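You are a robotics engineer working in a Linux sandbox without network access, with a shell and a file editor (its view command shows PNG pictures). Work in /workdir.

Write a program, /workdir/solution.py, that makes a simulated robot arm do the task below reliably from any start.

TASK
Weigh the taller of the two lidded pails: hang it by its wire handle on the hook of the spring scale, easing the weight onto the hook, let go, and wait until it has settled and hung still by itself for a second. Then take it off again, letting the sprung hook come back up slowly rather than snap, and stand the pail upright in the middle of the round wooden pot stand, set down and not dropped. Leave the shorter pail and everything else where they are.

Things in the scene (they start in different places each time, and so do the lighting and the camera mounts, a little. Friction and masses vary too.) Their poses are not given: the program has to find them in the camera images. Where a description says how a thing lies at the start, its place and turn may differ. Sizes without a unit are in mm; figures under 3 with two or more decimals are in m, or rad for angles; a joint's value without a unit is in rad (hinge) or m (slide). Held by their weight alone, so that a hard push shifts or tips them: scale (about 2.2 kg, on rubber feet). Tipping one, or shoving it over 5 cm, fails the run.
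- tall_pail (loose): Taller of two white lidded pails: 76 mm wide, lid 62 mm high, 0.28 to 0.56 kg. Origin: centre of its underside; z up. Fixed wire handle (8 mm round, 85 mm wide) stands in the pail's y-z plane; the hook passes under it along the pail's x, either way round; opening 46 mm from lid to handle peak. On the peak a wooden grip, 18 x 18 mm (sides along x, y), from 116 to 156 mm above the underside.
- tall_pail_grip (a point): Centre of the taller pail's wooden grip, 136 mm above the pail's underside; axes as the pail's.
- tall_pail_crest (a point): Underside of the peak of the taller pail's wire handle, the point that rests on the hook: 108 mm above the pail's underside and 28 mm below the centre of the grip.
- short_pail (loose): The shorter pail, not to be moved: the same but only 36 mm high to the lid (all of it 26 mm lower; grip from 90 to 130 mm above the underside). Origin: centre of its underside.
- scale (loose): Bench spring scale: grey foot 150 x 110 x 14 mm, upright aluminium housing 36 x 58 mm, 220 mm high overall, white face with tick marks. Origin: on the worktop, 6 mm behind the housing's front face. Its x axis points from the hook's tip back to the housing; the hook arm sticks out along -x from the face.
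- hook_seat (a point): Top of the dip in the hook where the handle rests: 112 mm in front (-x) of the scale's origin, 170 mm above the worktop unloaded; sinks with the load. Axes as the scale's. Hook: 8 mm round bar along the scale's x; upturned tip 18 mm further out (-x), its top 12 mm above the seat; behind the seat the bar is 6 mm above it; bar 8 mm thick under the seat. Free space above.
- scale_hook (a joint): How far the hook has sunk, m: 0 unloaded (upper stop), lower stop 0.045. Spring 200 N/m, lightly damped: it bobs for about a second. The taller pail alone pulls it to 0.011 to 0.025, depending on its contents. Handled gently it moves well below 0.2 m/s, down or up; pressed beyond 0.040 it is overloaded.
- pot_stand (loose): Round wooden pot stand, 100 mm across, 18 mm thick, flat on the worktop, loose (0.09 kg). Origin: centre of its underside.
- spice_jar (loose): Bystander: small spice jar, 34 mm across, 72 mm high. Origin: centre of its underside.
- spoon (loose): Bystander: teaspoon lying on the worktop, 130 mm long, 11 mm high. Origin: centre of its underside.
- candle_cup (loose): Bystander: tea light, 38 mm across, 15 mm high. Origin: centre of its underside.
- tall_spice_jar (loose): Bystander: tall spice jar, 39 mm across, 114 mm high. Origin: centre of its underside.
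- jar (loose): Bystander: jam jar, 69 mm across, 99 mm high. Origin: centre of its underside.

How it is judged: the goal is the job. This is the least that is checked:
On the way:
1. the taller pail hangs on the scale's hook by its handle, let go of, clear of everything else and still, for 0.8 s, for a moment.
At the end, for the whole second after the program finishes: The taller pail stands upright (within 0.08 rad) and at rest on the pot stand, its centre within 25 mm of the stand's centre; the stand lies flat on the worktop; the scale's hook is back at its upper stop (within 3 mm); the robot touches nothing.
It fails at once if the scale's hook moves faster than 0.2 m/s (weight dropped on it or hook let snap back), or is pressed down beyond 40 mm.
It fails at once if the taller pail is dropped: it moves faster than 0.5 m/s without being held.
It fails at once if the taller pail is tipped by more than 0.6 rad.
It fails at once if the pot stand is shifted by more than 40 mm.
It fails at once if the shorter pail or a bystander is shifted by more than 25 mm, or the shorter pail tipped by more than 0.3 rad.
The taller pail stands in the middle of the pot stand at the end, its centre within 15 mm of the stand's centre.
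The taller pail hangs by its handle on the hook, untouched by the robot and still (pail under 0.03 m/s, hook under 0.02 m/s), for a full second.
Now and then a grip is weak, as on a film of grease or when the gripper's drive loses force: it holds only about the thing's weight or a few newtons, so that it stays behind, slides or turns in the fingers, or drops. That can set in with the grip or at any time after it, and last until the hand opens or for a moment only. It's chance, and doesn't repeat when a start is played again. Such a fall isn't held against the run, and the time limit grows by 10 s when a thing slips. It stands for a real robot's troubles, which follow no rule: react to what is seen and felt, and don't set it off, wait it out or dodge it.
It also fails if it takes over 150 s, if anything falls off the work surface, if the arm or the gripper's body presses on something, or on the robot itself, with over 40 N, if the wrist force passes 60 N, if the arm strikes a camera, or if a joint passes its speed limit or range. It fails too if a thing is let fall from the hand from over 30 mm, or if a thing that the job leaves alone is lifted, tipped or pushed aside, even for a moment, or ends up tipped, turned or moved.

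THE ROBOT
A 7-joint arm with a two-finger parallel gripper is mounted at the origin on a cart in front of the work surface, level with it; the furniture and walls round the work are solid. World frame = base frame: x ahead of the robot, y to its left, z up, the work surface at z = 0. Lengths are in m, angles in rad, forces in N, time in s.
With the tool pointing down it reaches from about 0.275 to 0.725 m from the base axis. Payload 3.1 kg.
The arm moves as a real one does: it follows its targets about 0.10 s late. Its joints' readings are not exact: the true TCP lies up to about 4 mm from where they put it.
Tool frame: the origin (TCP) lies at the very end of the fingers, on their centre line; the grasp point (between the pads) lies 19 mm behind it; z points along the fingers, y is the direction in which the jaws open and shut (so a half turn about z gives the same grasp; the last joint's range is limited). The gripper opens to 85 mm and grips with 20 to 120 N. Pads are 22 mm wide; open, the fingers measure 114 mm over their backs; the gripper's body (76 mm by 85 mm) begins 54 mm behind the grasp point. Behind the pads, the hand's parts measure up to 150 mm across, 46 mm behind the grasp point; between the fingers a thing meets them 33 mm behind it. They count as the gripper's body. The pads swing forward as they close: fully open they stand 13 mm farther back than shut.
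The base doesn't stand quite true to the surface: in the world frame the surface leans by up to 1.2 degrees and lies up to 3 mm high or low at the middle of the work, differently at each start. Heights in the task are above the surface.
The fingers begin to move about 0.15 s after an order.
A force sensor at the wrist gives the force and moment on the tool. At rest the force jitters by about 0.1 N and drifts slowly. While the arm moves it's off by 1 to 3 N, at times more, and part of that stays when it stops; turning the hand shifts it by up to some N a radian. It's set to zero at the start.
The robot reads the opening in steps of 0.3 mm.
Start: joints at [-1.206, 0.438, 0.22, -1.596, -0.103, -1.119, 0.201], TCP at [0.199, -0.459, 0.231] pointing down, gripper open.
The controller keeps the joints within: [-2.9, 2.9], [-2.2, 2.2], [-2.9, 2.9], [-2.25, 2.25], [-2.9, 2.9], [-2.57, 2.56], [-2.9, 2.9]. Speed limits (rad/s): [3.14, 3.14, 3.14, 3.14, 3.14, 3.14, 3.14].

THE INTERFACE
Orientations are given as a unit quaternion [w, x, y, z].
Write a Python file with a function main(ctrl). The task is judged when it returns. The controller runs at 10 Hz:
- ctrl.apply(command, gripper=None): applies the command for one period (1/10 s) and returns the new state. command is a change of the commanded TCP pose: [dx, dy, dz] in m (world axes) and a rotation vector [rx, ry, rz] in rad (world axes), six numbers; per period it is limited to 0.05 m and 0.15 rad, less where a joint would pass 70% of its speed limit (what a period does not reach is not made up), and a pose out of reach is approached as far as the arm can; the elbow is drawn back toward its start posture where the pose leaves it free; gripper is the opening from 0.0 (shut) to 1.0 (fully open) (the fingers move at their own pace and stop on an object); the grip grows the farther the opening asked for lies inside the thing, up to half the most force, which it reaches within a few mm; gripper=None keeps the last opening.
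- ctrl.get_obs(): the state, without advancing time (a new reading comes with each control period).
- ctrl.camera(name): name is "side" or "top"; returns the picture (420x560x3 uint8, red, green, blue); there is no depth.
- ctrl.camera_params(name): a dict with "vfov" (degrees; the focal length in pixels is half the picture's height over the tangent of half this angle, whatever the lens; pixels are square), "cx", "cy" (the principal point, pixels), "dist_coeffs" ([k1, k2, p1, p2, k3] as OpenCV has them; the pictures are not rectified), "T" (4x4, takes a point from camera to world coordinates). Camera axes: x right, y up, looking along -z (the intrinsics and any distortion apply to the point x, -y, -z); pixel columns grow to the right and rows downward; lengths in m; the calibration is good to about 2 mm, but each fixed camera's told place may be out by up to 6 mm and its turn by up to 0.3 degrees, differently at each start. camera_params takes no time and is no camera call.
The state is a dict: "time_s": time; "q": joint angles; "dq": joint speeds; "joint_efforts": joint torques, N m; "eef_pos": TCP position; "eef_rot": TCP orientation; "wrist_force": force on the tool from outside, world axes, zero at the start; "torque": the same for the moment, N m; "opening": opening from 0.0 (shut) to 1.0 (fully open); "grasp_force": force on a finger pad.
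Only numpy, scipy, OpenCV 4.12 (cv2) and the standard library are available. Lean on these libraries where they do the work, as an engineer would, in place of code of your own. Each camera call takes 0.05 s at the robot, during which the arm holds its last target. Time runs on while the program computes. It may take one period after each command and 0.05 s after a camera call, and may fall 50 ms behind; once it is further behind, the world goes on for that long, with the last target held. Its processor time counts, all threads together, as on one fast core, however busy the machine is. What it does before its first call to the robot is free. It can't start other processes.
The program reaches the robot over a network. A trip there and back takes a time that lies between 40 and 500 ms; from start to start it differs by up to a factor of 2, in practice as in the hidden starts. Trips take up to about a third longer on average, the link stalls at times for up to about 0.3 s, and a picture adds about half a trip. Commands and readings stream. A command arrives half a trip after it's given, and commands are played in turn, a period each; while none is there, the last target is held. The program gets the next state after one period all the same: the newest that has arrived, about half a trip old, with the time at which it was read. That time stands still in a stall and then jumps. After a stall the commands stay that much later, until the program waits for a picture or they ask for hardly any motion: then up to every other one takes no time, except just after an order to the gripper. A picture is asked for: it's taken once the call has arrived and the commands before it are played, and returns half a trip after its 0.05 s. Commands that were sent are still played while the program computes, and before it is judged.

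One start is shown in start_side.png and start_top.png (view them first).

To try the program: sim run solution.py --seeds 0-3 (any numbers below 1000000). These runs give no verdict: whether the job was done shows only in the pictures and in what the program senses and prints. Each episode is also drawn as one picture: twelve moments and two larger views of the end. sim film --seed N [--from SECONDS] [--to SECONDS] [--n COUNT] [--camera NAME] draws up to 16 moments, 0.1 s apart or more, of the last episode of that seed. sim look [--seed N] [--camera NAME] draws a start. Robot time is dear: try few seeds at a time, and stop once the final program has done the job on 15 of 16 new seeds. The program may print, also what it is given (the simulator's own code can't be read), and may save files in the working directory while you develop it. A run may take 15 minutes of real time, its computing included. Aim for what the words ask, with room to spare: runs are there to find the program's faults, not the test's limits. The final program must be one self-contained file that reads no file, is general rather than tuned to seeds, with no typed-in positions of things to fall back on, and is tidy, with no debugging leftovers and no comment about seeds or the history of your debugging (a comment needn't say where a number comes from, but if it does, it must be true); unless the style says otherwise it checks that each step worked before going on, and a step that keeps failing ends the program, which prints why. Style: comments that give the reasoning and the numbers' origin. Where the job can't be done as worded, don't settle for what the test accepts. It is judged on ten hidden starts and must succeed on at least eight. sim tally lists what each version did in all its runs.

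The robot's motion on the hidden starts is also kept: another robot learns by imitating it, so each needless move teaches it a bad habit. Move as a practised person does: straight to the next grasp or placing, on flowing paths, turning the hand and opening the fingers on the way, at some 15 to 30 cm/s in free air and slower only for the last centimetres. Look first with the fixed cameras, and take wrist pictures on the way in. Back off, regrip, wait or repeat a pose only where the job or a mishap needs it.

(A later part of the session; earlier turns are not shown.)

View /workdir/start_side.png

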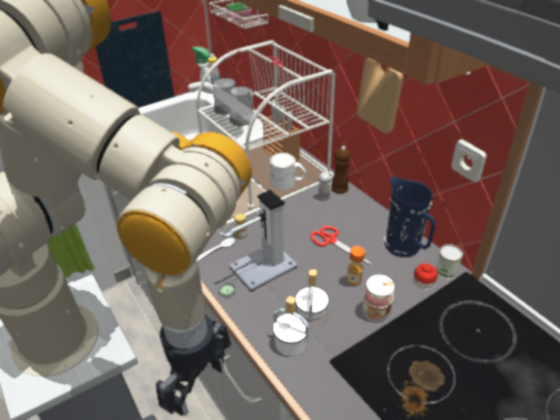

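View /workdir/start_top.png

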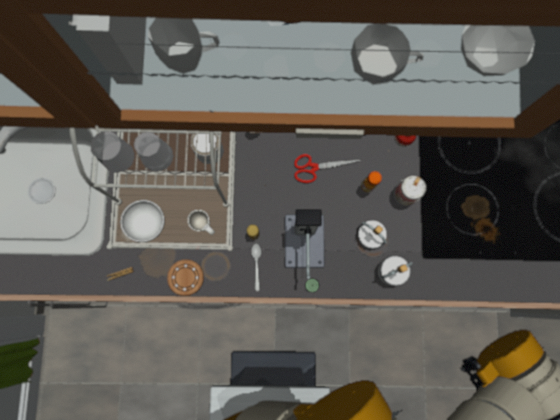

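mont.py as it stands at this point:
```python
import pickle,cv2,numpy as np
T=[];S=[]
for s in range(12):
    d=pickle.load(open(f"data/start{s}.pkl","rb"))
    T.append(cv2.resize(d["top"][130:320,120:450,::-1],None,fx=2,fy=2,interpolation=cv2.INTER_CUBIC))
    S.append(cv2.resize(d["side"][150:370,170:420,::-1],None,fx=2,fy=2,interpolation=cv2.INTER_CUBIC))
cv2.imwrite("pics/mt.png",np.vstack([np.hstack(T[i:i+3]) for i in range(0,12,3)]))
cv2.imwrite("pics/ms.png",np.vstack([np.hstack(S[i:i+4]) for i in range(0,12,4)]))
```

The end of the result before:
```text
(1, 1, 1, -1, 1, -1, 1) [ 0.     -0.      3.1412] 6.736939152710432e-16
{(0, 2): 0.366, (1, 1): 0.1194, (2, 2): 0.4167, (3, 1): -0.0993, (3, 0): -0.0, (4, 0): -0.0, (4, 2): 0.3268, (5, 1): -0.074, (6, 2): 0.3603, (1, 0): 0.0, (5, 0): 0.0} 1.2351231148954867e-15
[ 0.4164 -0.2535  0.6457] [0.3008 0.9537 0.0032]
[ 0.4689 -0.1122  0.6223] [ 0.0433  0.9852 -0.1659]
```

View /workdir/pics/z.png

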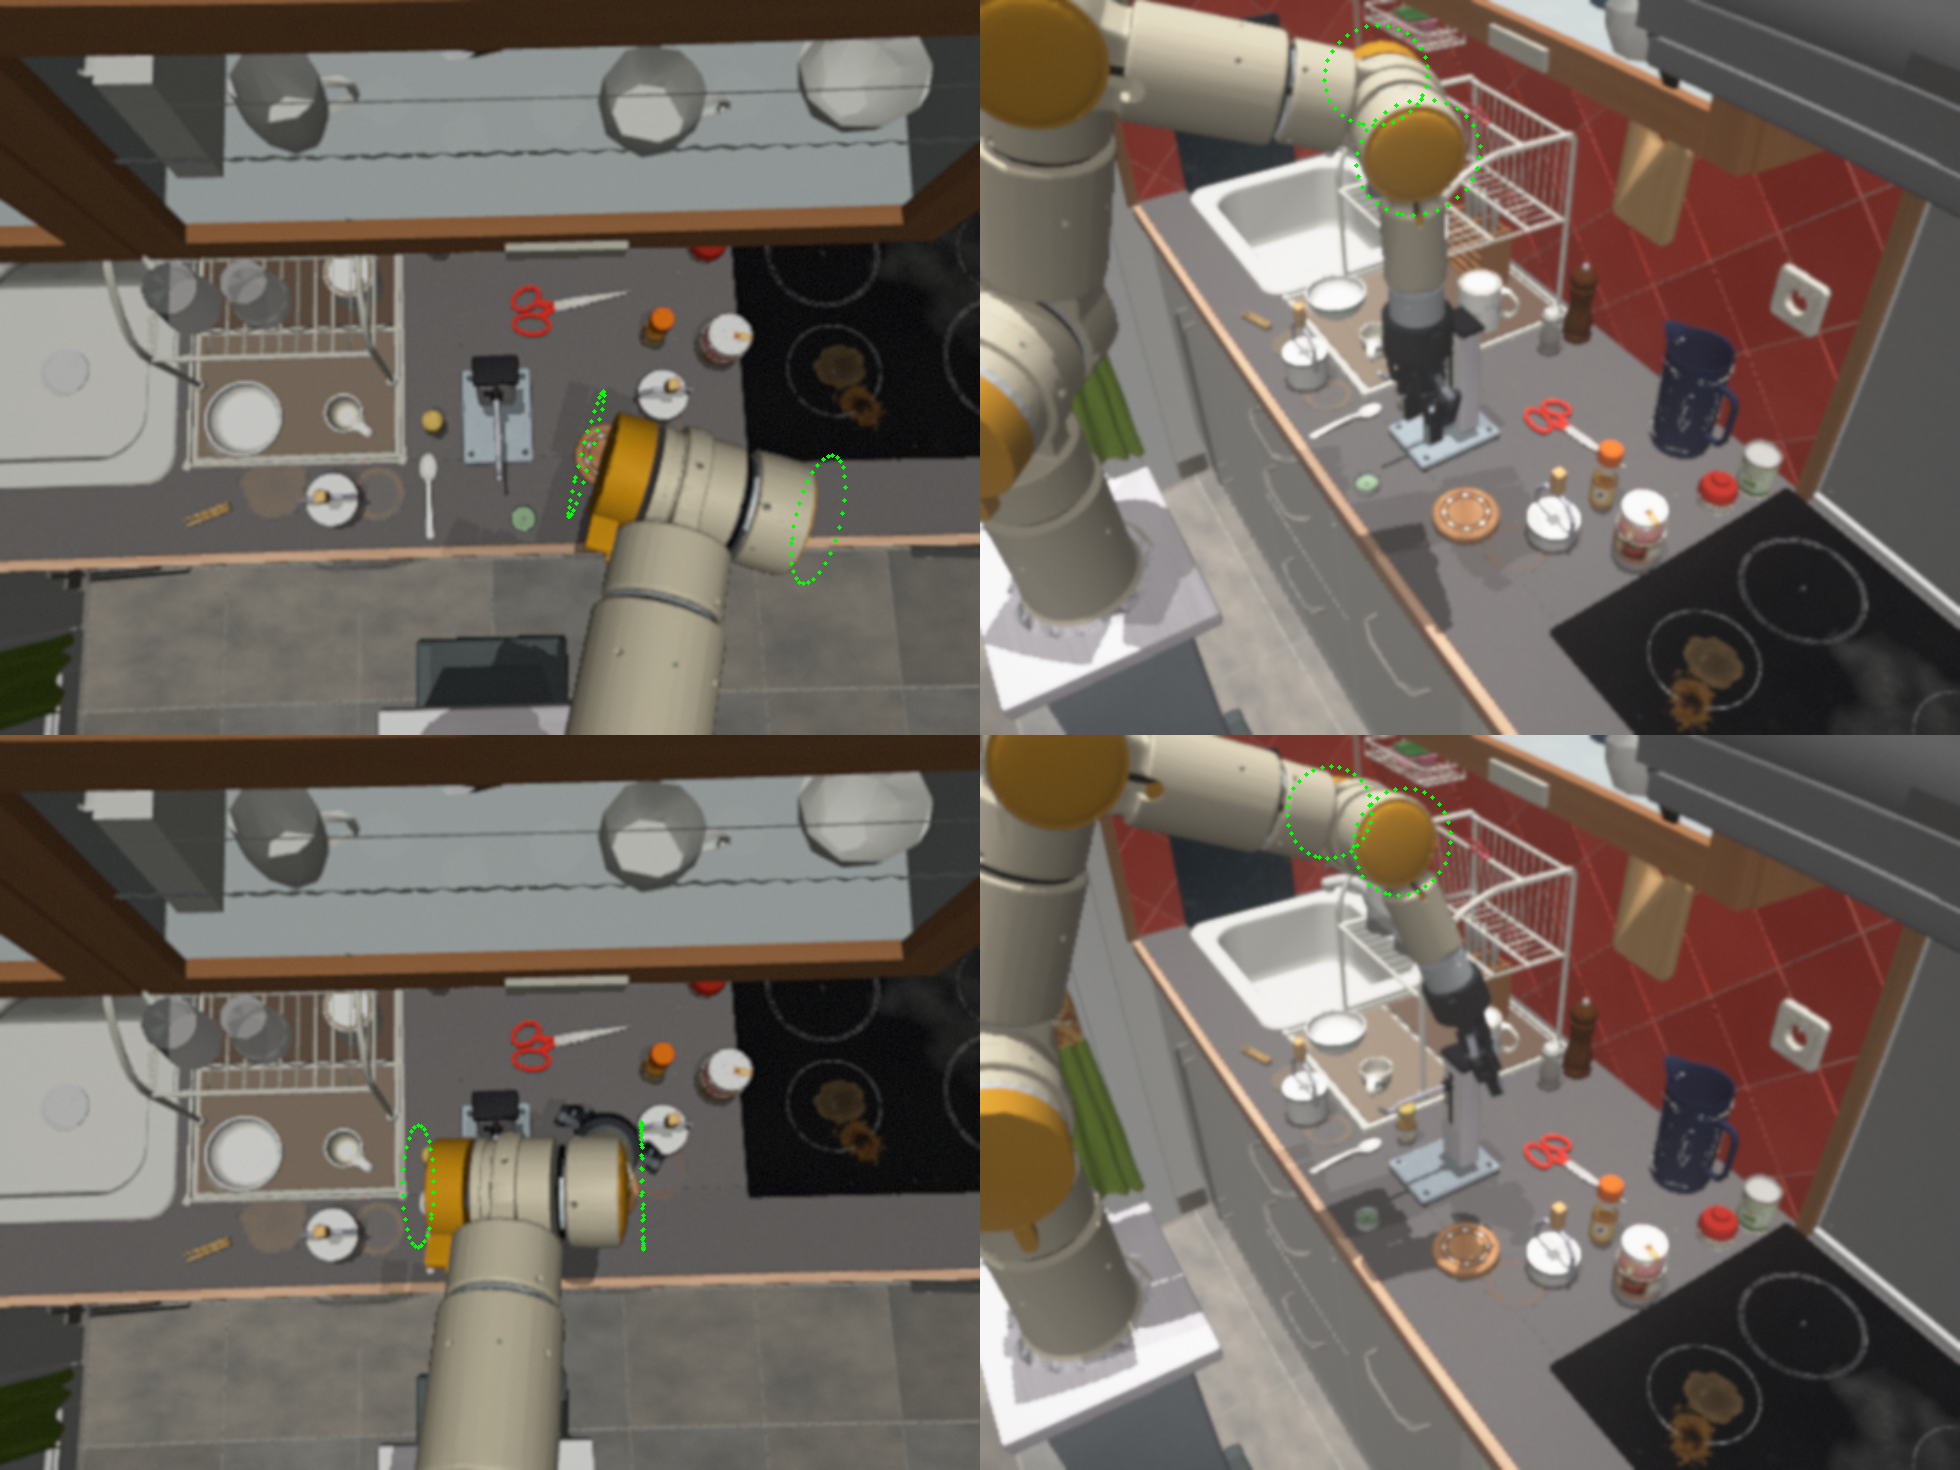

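```bash
cd /workdir; cat > k4.py <<'E'
import pickle,cv2,numpy as np
from scipy.spatial.transform import Rotation as R
k=pickle.load(open("data/kin.pkl","rb"))
S=[(p["side"],k["side_p"],p["obs"]) for p in k["pics"]]
for s in (0,2):
    d=pickle.load(open(f"data/start{s}.pkl","rb"));S.append((d["side"],d["side_p"],d["obs"]))
def proj(p,P):
    f=210/np.tan(np.radians(p["vfov"])/2);q=(np.array(P,float)-p["T"][:3,3])@p["T"][:3,:3]
    x=np.array([q[0],-q[1]])/-q[2];x*=1+p["dist_coeffs"][0]*x@x;return x*f+[p["cx"],p["cy"]]
out=[]
for im,p,o in S:
    r=R.from_quat(o["eef_rot"],scalar_first=True);c=proj(p,o["eef_pos"]+r.apply([0,0,-.12])).astype(int)-48
    z=cv2.resize(im[c[1]:c[1]+96,c[0]:c[0]+96,::-1],None,fx=5,fy=5,interpolation=cv2.INTER_CUBIC)
    z=(255*(z/255)**.7).astype(np.uint8)
    for a in np.arange(0,6.28,.3):
        cv2.circle(z,tuple(((proj(p,o["eef_pos"]+r.apply([.03*np.cos(a),.03*np.sin(a),-.16]))-c+.5)*5).astype(int).tolist()),1,(0,255,0),-1)
    out.append(z)
cv2.imwrite("pics/z.png",np.vstack([np.hstack(out[:4]),np.hstack(out[4:])]))
E
python3 k4.py
```

View /workdir/pics/z.png

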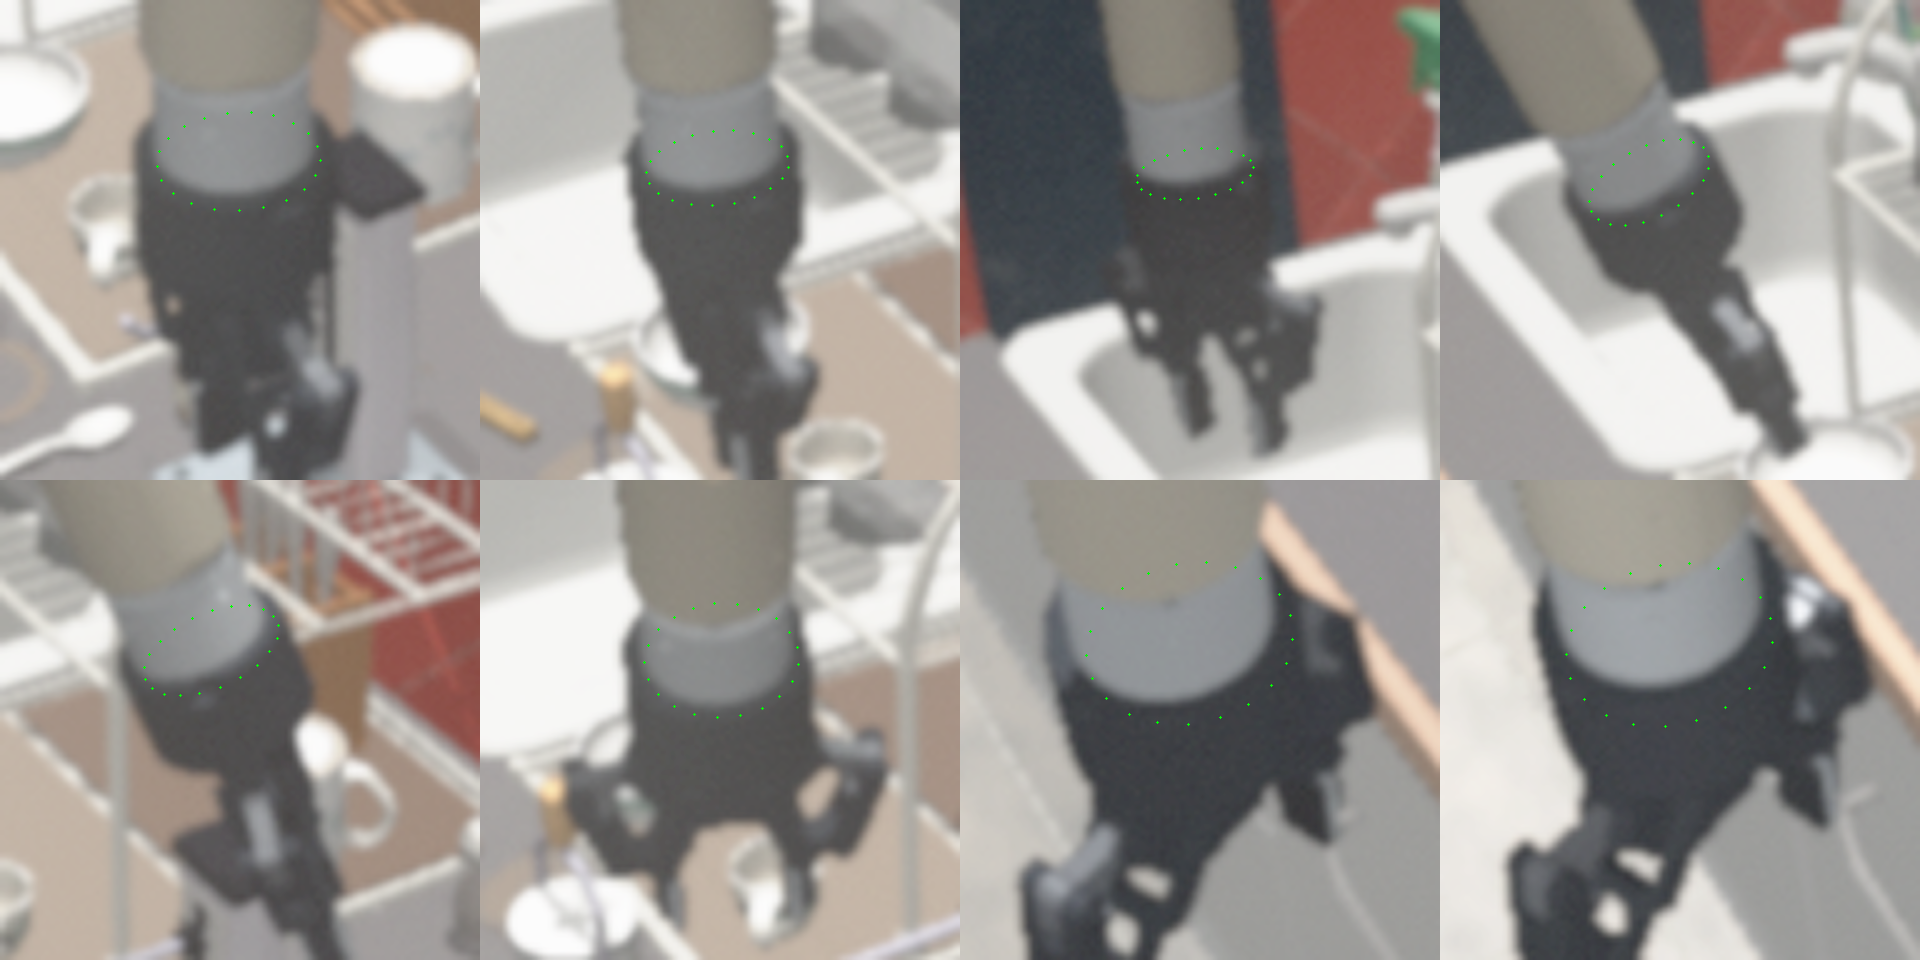

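```bash
cd /workdir; cat > p1.py <<'E'
"""Weigh the taller pail on the spring scale, then stand it on the pot stand.

Seeing: the things are found in the top picture, then their outlines are fitted
to the edges in both pictures, together with the cameras' mounting errors and
the worktop's lean. The collar of the gripper is fitted too, which ties the
pictures to the arm's own coordinates.

Moving: free paths are splines bent round what stands on the worktop. Readings
come up to 0.8 s after the command that caused them, so contacts are predicted
from the pictures and the pail's weight, and the wrist force only trims them.

Units are m, rad, N and s. Sizes are the task's unless marked as measured.
"""
from dataclasses import dataclass, replace

import cv2
import numpy as np
from scipy import ndimage
from scipy.interpolate import BSpline
from scipy.optimize import least_squares
from scipy.spatial.transform import Rotation

# Taller pail, heights above its underside. The shorter one is SHORTER lower.
LID_Z, CREST_Z, GRIP_TOP_Z, SHORTER = 0.062, 0.108, 0.156, 0.026
BODY_R, GRIP_WIDTH = 0.038, 0.018
LID_R = 0.0395  # measured in the pictures: the lid overhangs a little
STAND_R, STAND_Z = 0.050, 0.018

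# Scale, in its own frame. The extents (x from, x to, half width) of its foot
# and its black cap, and the cap's thickness, were measured in the pictures.
SEAT = np.array([-0.112, 0.0, 0.170])
SPRING = 200.0
FOOT, FOOT_Z = (-0.095, 0.055, 0.055), 0.014
CAP, CAP_Z, CAP_THICK = (-0.007, 0.031, 0.030), 0.220, 0.005

# Arm: each joint's axis and the offset that follows it, fitted to logged joint
# and TCP readings.
AXES = np.array([[0, 0, 1], [0, 1, 0], [0, 0, 1], [0, -1, 0], [0, 0, 1], [0, -1, 0], [0, 0, 1.0]])
LINKS = np.array([[0, 0.1194, 0.366], [0, 0, 0.4167], [0, -0.0993, 0], [0, 0, 0.3268],
                  [0, -0.074, 0], [0, 0, 0.3603], [0, 0, 0]])
# Where the grey flange meets the black gripper; measured in the pictures.
COLLAR_R, COLLAR_BACK = 0.030, 0.168

UP = np.array([0.0, 0.0, 1.0])


class GiveUp(Exception):
    """The job cannot go on; the message says why."""


def turn(yaw):
    """Rotation matrix about the vertical."""
    c, s = np.cos(yaw), np.sin(yaw)
    return np.array([[c, -s, 0], [s, c, 0], [0, 0, 1]])


def nearest_half_turn(yaw, near):
    """Pail and gripper are the same after a half turn: the equal of yaw closest to near."""
    return near + (yaw - near + np.pi / 2) % np.pi - np.pi / 2


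# ------------------------------------------------------------------ outlines
# An outline has one row per sample: point (3), tangent (3), kind of edge. Rims
# run anticlockwise seen from above. Each thing's outline depends on `eye`, the
# camera's place in the thing's frame, which decides what is hidden.

LIGHT, DARK, WOOD, WIRE = range(4)  # lighter, darker or warmer inside; thin bright line


def circle(radius, z, kind, count=48):
    a = np.linspace(0, 2 * np.pi, count, endpoint=False)
    c, s, one = np.cos(a), np.sin(a), np.ones(count)
    return np.c_[radius * c, radius * s, z * one, -s, c, 0 * one, kind * one]


def line(a, b, kind):
    length = np.linalg.norm(np.subtract(b, a))
    points = np.linspace(a, b, int(length / 0.005) + 1)[1:-1]  # corners are blurred
    return np.c_[points, np.tile(np.r_[np.subtract(b, a) / length, kind], (len(points), 1))]


def rectangle(extent, z, kind):
    x0, x1, y = extent
    corners = [(x0, -y, z), (x1, -y, z), (x1, y, z), (x0, y, z)]
    return np.vstack([line(corners[i - 1], corners[i], kind) for i in range(4)])


def facing(rim, eye):
    """Cosine between each rim sample's outward normal and the bearing of the eye."""
    bearing = eye[:2] - rim[:, :2]
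    return (bearing[:, 0] * rim[:, 4] - bearing[:, 1] * rim[:, 3]) / np.hypot(*bearing.T)


def behind(points, eye, a, b, radius):
    """Which points a rod from a to b hides from the eye."""
    rod = np.linspace(a, b, 16) - eye
    distance = np.linalg.norm(points - eye, axis=1, keepdims=True)
    along = (points - eye) / distance @ rod.T
    return (((rod ** 2).sum(1) - along ** 2 < radius ** 2) & (along < distance)).any(1)


def tall_outline(eye, lid_z=LID_Z):
    base = circle(BODY_R, 0.0, LIGHT, 24)
    from_aside = np.hypot(*eye[:2]) > 0.5 * eye[2]  # from above the lid covers the base
    return np.vstack([circle(LID_R, lid_z, LIGHT), base[from_aside & (facing(base, eye) > 0.3)]])


def short_outline(eye):
    return tall_outline(eye, LID_Z - SHORTER)


def stand_outline(eye):
    return circle(STAND_R, STAND_Z, WOOD)


def scale_outline(eye):
    """Foot and cap: the parts that do not move under a load."""
    cap, foot = rectangle(CAP, CAP_Z, DARK), rectangle(FOOT, FOOT_Z, LIGHT)[::2]
    cap[facing(cap, eye) > 0, 2] -= CAP_THICK
    hidden = behind(foot[:, :3], eye, (0.012, 0, 0.03), (0.012, 0, CAP_Z), 0.04)
    return np.vstack([cap, foot[~hidden]])


def unloaded_scale_outline(eye):
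    bar_z = SEAT[2] + 0.006 - 0.004  # axis of the straight part of the hook
    return np.vstack([scale_outline(eye), line((-0.098, 0, bar_z), (-0.02, 0, bar_z), WIRE)])


def collar_outline(eye):
    """In a frame at the collar's centre whose z points up the arm."""
    rim = circle(COLLAR_R, 0.0, LIGHT, 64)
    return rim[facing(rim, eye) > 0.05]


OUTLINES = {"scale": unloaded_scale_outline, "stand": stand_outline,
            "tall": tall_outline, "short": short_outline}


# ------------------------------------------------------------------ pictures

class Camera:
    def __init__(self, params, rows):
        focal = rows / 2 / np.tan(np.radians(params["vfov"]) / 2)
        self.matrix = np.array([[focal, 0, params["cx"]], [0, focal, params["cy"]], [0, 0, 1]])
        self.distortion = np.array(params["dist_coeffs"], float)
        self.told = np.array(params["T"], float)
        self.correct(np.zeros(6))

    def correct(self, error):
        """Take the mount to be off its told pose by a shift and a rotation vector."""
        self.eye = self.told[:3, 3] + error[:3]
        self.axes = cv2.Rodrigues(error[3:])[0] @ self.told[:3, :3] * [1, -1, -1]

    def project(self, points):
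        local = (points - self.eye) @ self.axes
        pixels = cv2.projectPoints(local.reshape(-1, 3), np.zeros(3), np.zeros(3),
                                   self.matrix, self.distortion)[0]
        return pixels.reshape(*points.shape[:-1], 2)

    def slide(self, point, z):
        """The point at height z that is seen in the same place as the given one."""
        ray = point - self.eye
        return self.eye + ray * (z - self.eye[2]) / ray[2]


@dataclass
class Match:
    """Outline samples, in their thing's frame, and the picture edges found for them."""
    camera: Camera
    points: np.ndarray
    pixels: np.ndarray
    normals: np.ndarray

    def misfit(self, rot, pos):
        """Distance in pixels from each sample to its edge with the thing at this pose."""
        if not len(self.points):
            return np.zeros(0)
        pixels = self.camera.project(self.points @ rot.T + pos)
        return ((pixels - self.pixels) * self.normals).sum(1)

    def residuals(self, rot, pos):
        """Misfits in units of the edge noise (0.3 px), capped so that stray edges count little."""
        misfit = self.misfit(rot, pos) / 0.3
        return np.sign(misfit) * 1.5 * np.sqrt(np.log1p((misfit / 1.5) ** 2))

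    def support(self, rot, pos):
        """How many samples lie on their edge."""
        return int((np.abs(self.misfit(rot, pos)) < 0.7).sum())


class View:
    """A picture, with its camera and the arm's state when it was taken."""

    def __init__(self, camera, image, state):
        self.camera, self.state = camera, state
        self.rgb = image.astype(np.float32)
        red, green, blue = cv2.split(cv2.GaussianBlur(self.rgb, (0, 0), 0.6))
        # The weakest colour sets white and grey apart from bright coloured things.
        self.layers = cv2.merge([np.minimum(np.minimum(red, green), blue), red - blue])
        rot, joints = np.eye(3), [np.zeros(3)]
        for axis, angle, link in zip(AXES, state["q"], LINKS):
            rot = rot @ cv2.Rodrigues(axis * angle)[0]
            joints.append(joints[-1] + rot @ link)
        # Forearm, wrist barrel and hand as rods; radii measured in the pictures.
        self.arm = [(joints[3], joints[4], 0.06),
                    (2 * joints[4] - joints[5], joints[5], 0.06),
                    (joints[5], joints[6] - 0.07 * rot[:, 2], 0.045)]
        self.collar = rot * [1, -1, -1], joints[6] - COLLAR_BACK * rot[:, 2]

    @staticmethod
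    def sample(image, pixels):
        grid = pixels.reshape(-1, pixels.shape[-2], 2).astype(np.float32)
        values = cv2.remap(image, grid, None, cv2.INTER_CUBIC, borderMode=cv2.BORDER_REPLICATE)
        return values.reshape(*pixels.shape[:-1], -1)

    def colours(self, points):
        return self.sample(self.rgb, self.camera.project(points))

    def visible(self, outline, rot, pos):
        """The samples of an outline that the arm does not hide, their pixels and normals."""
        eye = self.camera.eye
        rows = outline((eye - pos) @ rot)
        points = rows[:, :3] @ rot.T + pos
        pixels = self.camera.project(points)
        tangents = self.camera.project(points + 0.001 * rows[:, 3:6] @ rot.T) - pixels
        normals = tangents[:, ::-1] * [-1, 1] / np.linalg.norm(tangents, axis=1, keepdims=True)
        seen = np.ones(len(rows), bool)
        if outline is not collar_outline:
            for rod in self.arm:
                seen &= ~behind(points, eye, *rod)
        return rows[seen], pixels[seen], normals[seen]

    def contrast(self, pixels, normals, kinds):
        """How strongly, in grey levels, the picture shows each sample's kind of edge."""
        wire = kinds == WIRE
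        reach = normals * np.where(wire, 2.5, 1.0)[:, None]
        inside, middle, outside = (self.sample(self.layers, pixels + k * reach) for k in (-1, 0, 1))
        step, ridge = inside - outside, middle - (inside + outside) / 2
        return np.select([wire, kinds == WOOD, kinds == DARK],
                         [ridge[..., 0], step[..., 1], -step[..., 0]], step[..., 0])

    def scores(self, outline, rot, pos, reach):
        """Evidence for the outline at each shift of up to `reach` pixels, and those shifts."""
        rows, pixels, normals = self.visible(outline, rot, pos)
        steps = np.arange(-reach, reach + 1.0)
        shifts = np.dstack(np.meshgrid(steps, steps))
        if not len(rows):
            return np.zeros(shifts.shape[:2]), shifts
        contrast = self.contrast(pixels + shifts[:, :, None], normals, rows[:, 6])
        return np.tanh(contrast / 40).sum(-1), shifts

    def best_shift(self, outline, rot, pos, reach):
        scores, shifts = self.scores(outline, rot, pos, reach)
        return shifts.reshape(-1, 2)[scores.argmax()]

    def match(self, outline, rot, pos, shift=0.0):
        """Find the edge within 2.5 px of each sample, to a fraction of a pixel."""
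        rows, pixels, normals = self.visible(outline, rot, pos)
        if len(rows) < 15:  # too little in sight to tell it from other things
            return Match(self.camera, rows[:0, :3], pixels[:0], normals[:0])
        pixels = pixels + shift
        steps = np.arange(-2.5, 2.6, 0.5)
        contrast = self.contrast(pixels + steps[:, None, None] * normals, normals, rows[:, 6])
        peak = np.clip(contrast.argmax(0), 1, len(steps) - 2)
        before, top, after = (contrast[peak + k, np.arange(len(rows))] for k in (-1, 0, 1))
        found = (top > 8) & (top > before) & (top > after)
        vertex = (after - before) / np.maximum(2 * (2 * top - before - after), 1e-6)
        pixels = pixels + (steps[peak] + 0.5 * vertex)[:, None] * normals
        return Match(self.camera, rows[found, :3], pixels[found], normals[found])


# ------------------------------------------------------------ finding things

class Plan:
    """The top picture redrawn as a map of all that the arm can reach."""
    CELL, Z = 0.003, 0.05

    def __init__(self, view):
        self.view = view
        x, y = np.meshgrid(np.arange(0.25, 0.82, self.CELL), np.arange(-0.56, 0.56, self.CELL))
        self.points = np.dstack([x, y, np.full_like(x, self.Z)])
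        self.rgb = view.colours(self.points)
        self.light = self.rgb.min(2)
        self.warm = (self.rgb[..., 0] - self.rgb[..., 2]) / (self.rgb.max(2) + 30)

    def discs(self, layer, radius, count):
        """The places where a disc stands out most from all sides of its surroundings."""
        size = int((radius + 0.012) / self.CELL)
        x, y = np.mgrid[-size:size + 1, -size:size + 1] * self.CELL
        r = np.hypot(x, y)
        ring = (r > radius + 0.004) & (r < radius + 0.012)
        masks = [r < radius - 0.002] + [ring & side for side in (x > 0, x < 0, y > 0, y < 0)]
        inside, *around = (cv2.filter2D(layer, -1, mask / mask.sum()) for mask in masks)
        score = inside - np.max(around, 0)
        peaks = np.flatnonzero(score == ndimage.maximum_filter(score, size))
        peaks = peaks[np.argsort(-score.flat[peaks])[:count]]
        return list(zip(self.points.reshape(-1, 3)[peaks], score.flat[peaks]))

    def under(self, point, height):
        """The worktop point under something seen at `point` that is `height` high."""
        return self.view.camera.slide(point, height) - height * UP

    def settle(self, outline, pos, yaw):
        """Fit a thing's place and turn on the worktop to the top picture alone."""
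        for _ in range(3):
            match = self.view.match(outline, turn(yaw), pos)
            fit = least_squares(
                lambda d: np.r_[match.residuals(turn(yaw + 0.1 * d[2]),
                                                pos + [0.01 * d[0], 0.01 * d[1], 0]), d],
                np.zeros(3), max_nfev=5).x
            pos, yaw = pos + [0.01 * fit[0], 0.01 * fit[1], 0], yaw + 0.1 * fit[2]
        return match.support(turn(yaw), pos), pos, yaw

    def stand(self):
        fits = [self.settle(stand_outline, self.under(point, STAND_Z), 0.0)
                for point, _ in self.discs(self.warm, STAND_R, 2)]
        support, pos, _ = max(fits, key=lambda fit: fit[0])
        if support < 24:  # half of its rim
            raise GiveUp("the pot stand is not to be seen")
        return np.r_[pos[:2], 0.0]

    def scale(self):
        """Try every turn of the scale about each dark spot that could be its cap."""
        cap_centre = np.array([(CAP[0] + CAP[1]) / 2, 0, 0])
        rows = unloaded_scale_outline(UP)
        yaws = np.arange(-np.pi, np.pi, 0.06)
        rots = np.array([turn(yaw).T for yaw in yaws])
        fits = []
        for point, _ in self.discs(-np.log(self.rgb.max(2) + 5), 0.028, 3):
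            centre = self.under(point, CAP_Z)
            points = (rows[:, :3] - cap_centre) @ rots + centre
            light = self.view.colours(points[:, rows[:, 6] == WIRE]).min(-1)
            for yaw in yaws[np.argsort(-np.percentile(light, 25, axis=1))[:2]]:
                pos = centre - turn(yaw) @ cap_centre
                fits.append(self.settle(unloaded_scale_outline, pos, yaw))
        support, pos, yaw = max(fits, key=lambda fit: fit[0])
        if support < 36:  # cap and hook alone give more
            raise GiveUp("the scale is not to be seen")
        return np.r_[pos[:2], yaw]

    def handle(self, lid):
        """The pail's yaw, from the dark line of its handle over the lid, and that line's depth."""
        yaws = np.arange(-np.pi / 2, np.pi / 2, 0.02)
        y = np.r_[-0.040:-0.013:0.003, 0.016:0.041:0.003]
        z = np.interp(np.abs(y), [0, 0.022, 0.0425], [0.050, 0.042, 0.020])  # measured arch
        points = lid + np.c_[0 * y, y, z] @ np.array([turn(yaw).T for yaw in yaws])
        light = self.view.colours(points).min(-1)
        eye = self.view.camera.eye
        backdrop = eye + (points - eye) * (lid[2] - eye[2]) / (points[..., 2:] - eye[2])
        over_lid = np.linalg.norm(backdrop - lid, axis=-1) < LID_R - 0.003
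        white = np.percentile(light[over_lid], 75)
        # The wire is about half as light as the lid; darker shadows must not count for more.
        depth = (np.minimum(1 - light / white, 0.5) * over_lid).sum(1) / over_lid.sum(1)
        depth = ndimage.gaussian_filter1d(depth, 4, mode="wrap")
        return yaws[depth.argmax()], depth.max() - np.median(depth)

    def white_lids(self):
        """White discs of a lid's size as (likeness to a pail, place, yaw), likeliest first."""
        lids = []
        for point, score in self.discs(np.log(self.light + 10), LID_R, 6):
            support, pos, _ = self.settle(tall_outline, self.under(point, LID_Z), 0.0)
            yaw, depth = self.handle(pos + LID_Z * UP)
            red, _, blue = self.view.colours(pos + np.outer([0.145, GRIP_TOP_Z], UP)).mean(0)
            wood = max((red - blue) / (red + 30), 0.0)
            if score > 0.15:
                lids.append((support / 48 * depth * wood, pos, yaw))
        return sorted(lids, key=lambda lid: -lid[0])

    def spice_jars(self):
        """Obstacles (x, y, radius, height): the tall jar's lid is orange, the small one's yellow."""
        jars = []
        for point, score in self.discs(self.warm, 0.018, 6):
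            red, green, blue = self.view.colours(point + circle(0.010, 0, WOOD, 8)[:, :3]).T
            if score > 0.2 and (blue < 0.6 * red).all():
                radius, height = (0.017, 0.072) if (green > 0.7 * red).all() else (0.020, 0.114)
                jars.append((*self.under(point, height)[:2], radius, height))
        return jars


class Scene:
    """Where the things stand: `places` holds (x, y, yaw) on the leaning worktop."""
    PAIL_LIKENESS = 0.03
    # Expected size of each unknown, about 0.4 of its stated bound: a camera's
    # shift and turn, and the worktop's height and two slopes.
    MOUNT_SPREAD = np.repeat([0.003, 0.0022], 3)
    WORKTOP_SPREAD = np.array([0.002, 0.01, 0.01])

    def __init__(self, top, side):
        plan = Plan(top)
        self.cameras = top.camera, side.camera
        self.errors = np.zeros(15)  # the two mounts and the worktop, in units of their spread
        self.places = {"scale": plan.scale(), "stand": plan.stand()}
        lids = plan.white_lids()
        if len(lids) < 2 or lids[1][0] < self.PAIL_LIKENESS:
            raise GiveUp("two pails are not to be seen")
        # Any other white lid is taken for the jam jar's.
        self.jars = plan.spice_jars() + [(*plan.under(pos + LID_Z * UP, 0.099)[:2], 0.035, 0.099)
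                                         for _, pos, _ in lids[2:]]
        self.lids = [(pos + LID_Z * UP, yaw) for _, pos, yaw in lids[:2]]
        self.views = [top]
        self.add_side_view(side)

    def height(self, x, y):
        """Of the worktop; (0.5, 0) is the middle of the arm's reach."""
        return (self.errors[12:] * self.WORKTOP_SPREAD) @ [1, x - 0.5, y]

    def pose(self, place):
        x, y, yaw = place
        _, slope_x, slope_y = self.errors[12:] * self.WORKTOP_SPREAD
        lean = cv2.Rodrigues(np.array([slope_y, -slope_x, 0]))[0]
        return lean @ turn(yaw), np.array([x, y, self.height(x, y)])

    def add_side_view(self, side):
        """Decide which pail is the taller, then fit everything to all the pictures.

        From the side 26 mm of height are about 8 px. The mounts' errors shift
        all things by nearly the same few pixels, so each of the two choices is
        scored at its best common shift.
        """
        choices = []
        for lids in self.lids, self.lids[::-1]:
            places = dict(self.places)
            for name, (lid, yaw), z in zip(("tall", "short"), lids, (LID_Z, LID_Z - SHORTER)):
                places[name] = np.r_[self.cameras[0].slide(lid, z)[:2], yaw]
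            maps = {}
            for name, place in places.items():
                maps[name], shifts = side.scores(OUTLINES[name], *self.pose(place), 9)
            total = sum(ndimage.maximum_filter(scores, 5) for scores in maps.values())
            shifts = shifts.reshape(-1, 2)
            near = np.abs(shifts - shifts[total.argmax()]).max(1) <= 2
            choices.append((total.max(), places,
                            {name: shifts[near][maps[name].ravel()[near].argmax()] for name in maps}))
        (other, _, _), (best, self.places, shifts) = sorted(choices, key=lambda choice: choice[0])
        self.lead = best - other
        self.views.append(side)
        self.adjust({(side, name): shift for name, shift in shifts.items()})
        self.adjust({})

    def adjust(self, shifts):
        """One round of matching edges and fitting mounts, worktop and places to them."""
        names = list(self.places)
        start = np.array([self.places[name] for name in names])
        matches = [(name, view.match(OUTLINES[name], *self.pose(self.places[name]),
                                     shifts.get((view, name), 0.0)))
                   for view in self.views for name in names]
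        collars = [(view.collar, match_collar(view)) for view in self.views[1:]]

        def residuals(unknowns):
            self.errors = unknowns[:15]
            for camera, error in zip(self.cameras, unknowns[:12].reshape(2, 6)):
                camera.correct(error * self.MOUNT_SPREAD)
            self.places = dict(zip(names, start + unknowns[15:].reshape(-1, 3) * [0.03, 0.03, 0.1]))
            poses = {name: self.pose(place) for name, place in self.places.items()}
            # The collar counts less, as the arm's own error changes with its pose.
            return np.concatenate([unknowns]
                                  + [match.residuals(*poses[name]) for name, match in matches]
                                  + [0.12 * match.residuals(*pose) for pose, match in collars])

        first = np.r_[self.errors, np.zeros(start.size)]
        residuals(least_squares(residuals, first, method="lm", max_nfev=6 * len(first)).x)


def match_collar(view):
    shift = view.best_shift(collar_outline, *view.collar, 9)
    return view.match(collar_outline, *view.collar, shift)
E
cat > tv.py <<'E'
import pickle,cv2,numpy as np,time,sys,glob
import p1 as S
np.set_printoptions(precision=3,suppress=True,linewidth=220)
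T=[];D=[]
for s in range(int(sys.argv[1]),int(sys.argv[2])):
    d=pickle.load(open(f"data/start{s}.pkl","rb"));t=time.process_time()
    V=[S.View(S.Camera(d[c+"_p"],420),d[c],d["obs"]) for c in("top","side")]
    sc=S.Scene(*V);t=time.process_time()-t
    print(s,"cpu %.2f lead %.1f"%(t,sc.lead),sc.places,"\n  err",sc.errors.round(1),"\n  sup",[(n,[v.match(S.OUTLINES[n],*sc.pose(p)).support(*sc.pose(p)) for v in V]) for n,p in sc.places.items()],S.match_collar(V[1]).support(*V[1].collar),"lids",np.array([l[0] for l in S.Plan(V[0]).white_lids()]))
    for v,L,(x0,x1,y0,y1) in zip(V,(T,D),((120,450,130,320),(170,420,150,370))):
        im=cv2.resize(v.rgb[y0:y1,x0:x1,::-1].astype(np.uint8),None,fx=2,fy=2,interpolation=cv2.INTER_CUBIC)
        def dots(px,col):
            for u in ((px-[x0,y0]+.5)*2).astype(int): cv2.circle(im,tuple(u.tolist()),1,col,-1)
        for n,p in sc.places.items():
            r,o=sc.pose(p);dots(v.visible(S.OUTLINES[n],r,o)[1],(0,0,255) if n=="tall" else (0,255,0))
            if n in("tall","short"):
                y=np.linspace(-.0425,.0425,9);z=np.interp(abs(y),[0,.022,.0425],[.05,.042,.02])+.062-.026*(n=="short")
                dots(v.camera.project(np.c_[0*y,y,z]@r.T+o),(255,0,0))
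        for x,y,r,h in sc.jars: dots(v.camera.project(S.circle(r,h,0,12)[:,:3]+[x,y,0]),(255,0,255))
        dots(v.visible(S.collar_outline,*v.collar)[1],(0,255,255))
        L.append(im)
cv2.imwrite("pics/mt.png",np.vstack([np.hstack(T[i:i+3]) for i in range(0,12,3)]))
cv2.imwrite("pics/ms.png",np.vstack([np.hstack(D[i:i+4]) for i in range(0,12,4)]))
E
OMP_NUM_THREADS=1 python3 tv.py 0 12
```

View /workdir/pics/mt.png

```text
0 cpu 0.90 lead 32.3 {'scale': array([ 0.619, -0.016, -0.213]), 'stand': array([ 0.485, -0.277,  0.198]), 'tall': array([ 0.52 , -0.162,  1.119]), 'short': array([ 0.481,  0.303, -0.4  ])} 
  err [-0.5  0.3  1.8 -0.3  0.6  0.3  0.3 -1.3 -0.   0.1 -0.6 -0.9 -1.7  0.2  1.1] 
  sup [('scale', [69, 55]), ('stand', [48, 34]), ('tall', [46, 42]), ('short', [39, 0])] 26 lids [0.09  0.067 0.003 0.002 0.002 0.002]
1 cpu 0.74 lead 16.0 {'scale': array([ 0.551, -0.02 ,  0.52 ]), 'stand': array([ 0.483, -0.259,  0.022]), 'tall': array([0.451, 0.303, 0.869]), 'short': array([ 0.618, -0.246, -0.042])} 
  err [-0.3 -1.1  3.  -1.8 -1.2  0.7  0.   0.1 -0.6  0.9  1.2 -0.7 -2.1 -0.4  0.5] 
  sup [('scale', [62, 53]), ('stand', [48, 38]), ('tall', [45, 0]), ('short', [43, 43])] 13 lids [0.133 0.054 0.014 0.003 0.003 0.003]
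Traceback (most recent call last):
  File "/workdir/tv.py", line 8, in <module>
    sc=S.Scene(*V);t=time.process_time()-t
  File "/workdir/p1.py", line 392, in __init__
    self.places = {"scale": plan.scale(), "stand": plan.stand()}
                            ~~~~~~~~~~^^
  File "/workdir/p1.py", line 338, in scale
    raise GiveUp("the scale is not to be seen")
p1.GiveUp: the scale is not to be seen
```

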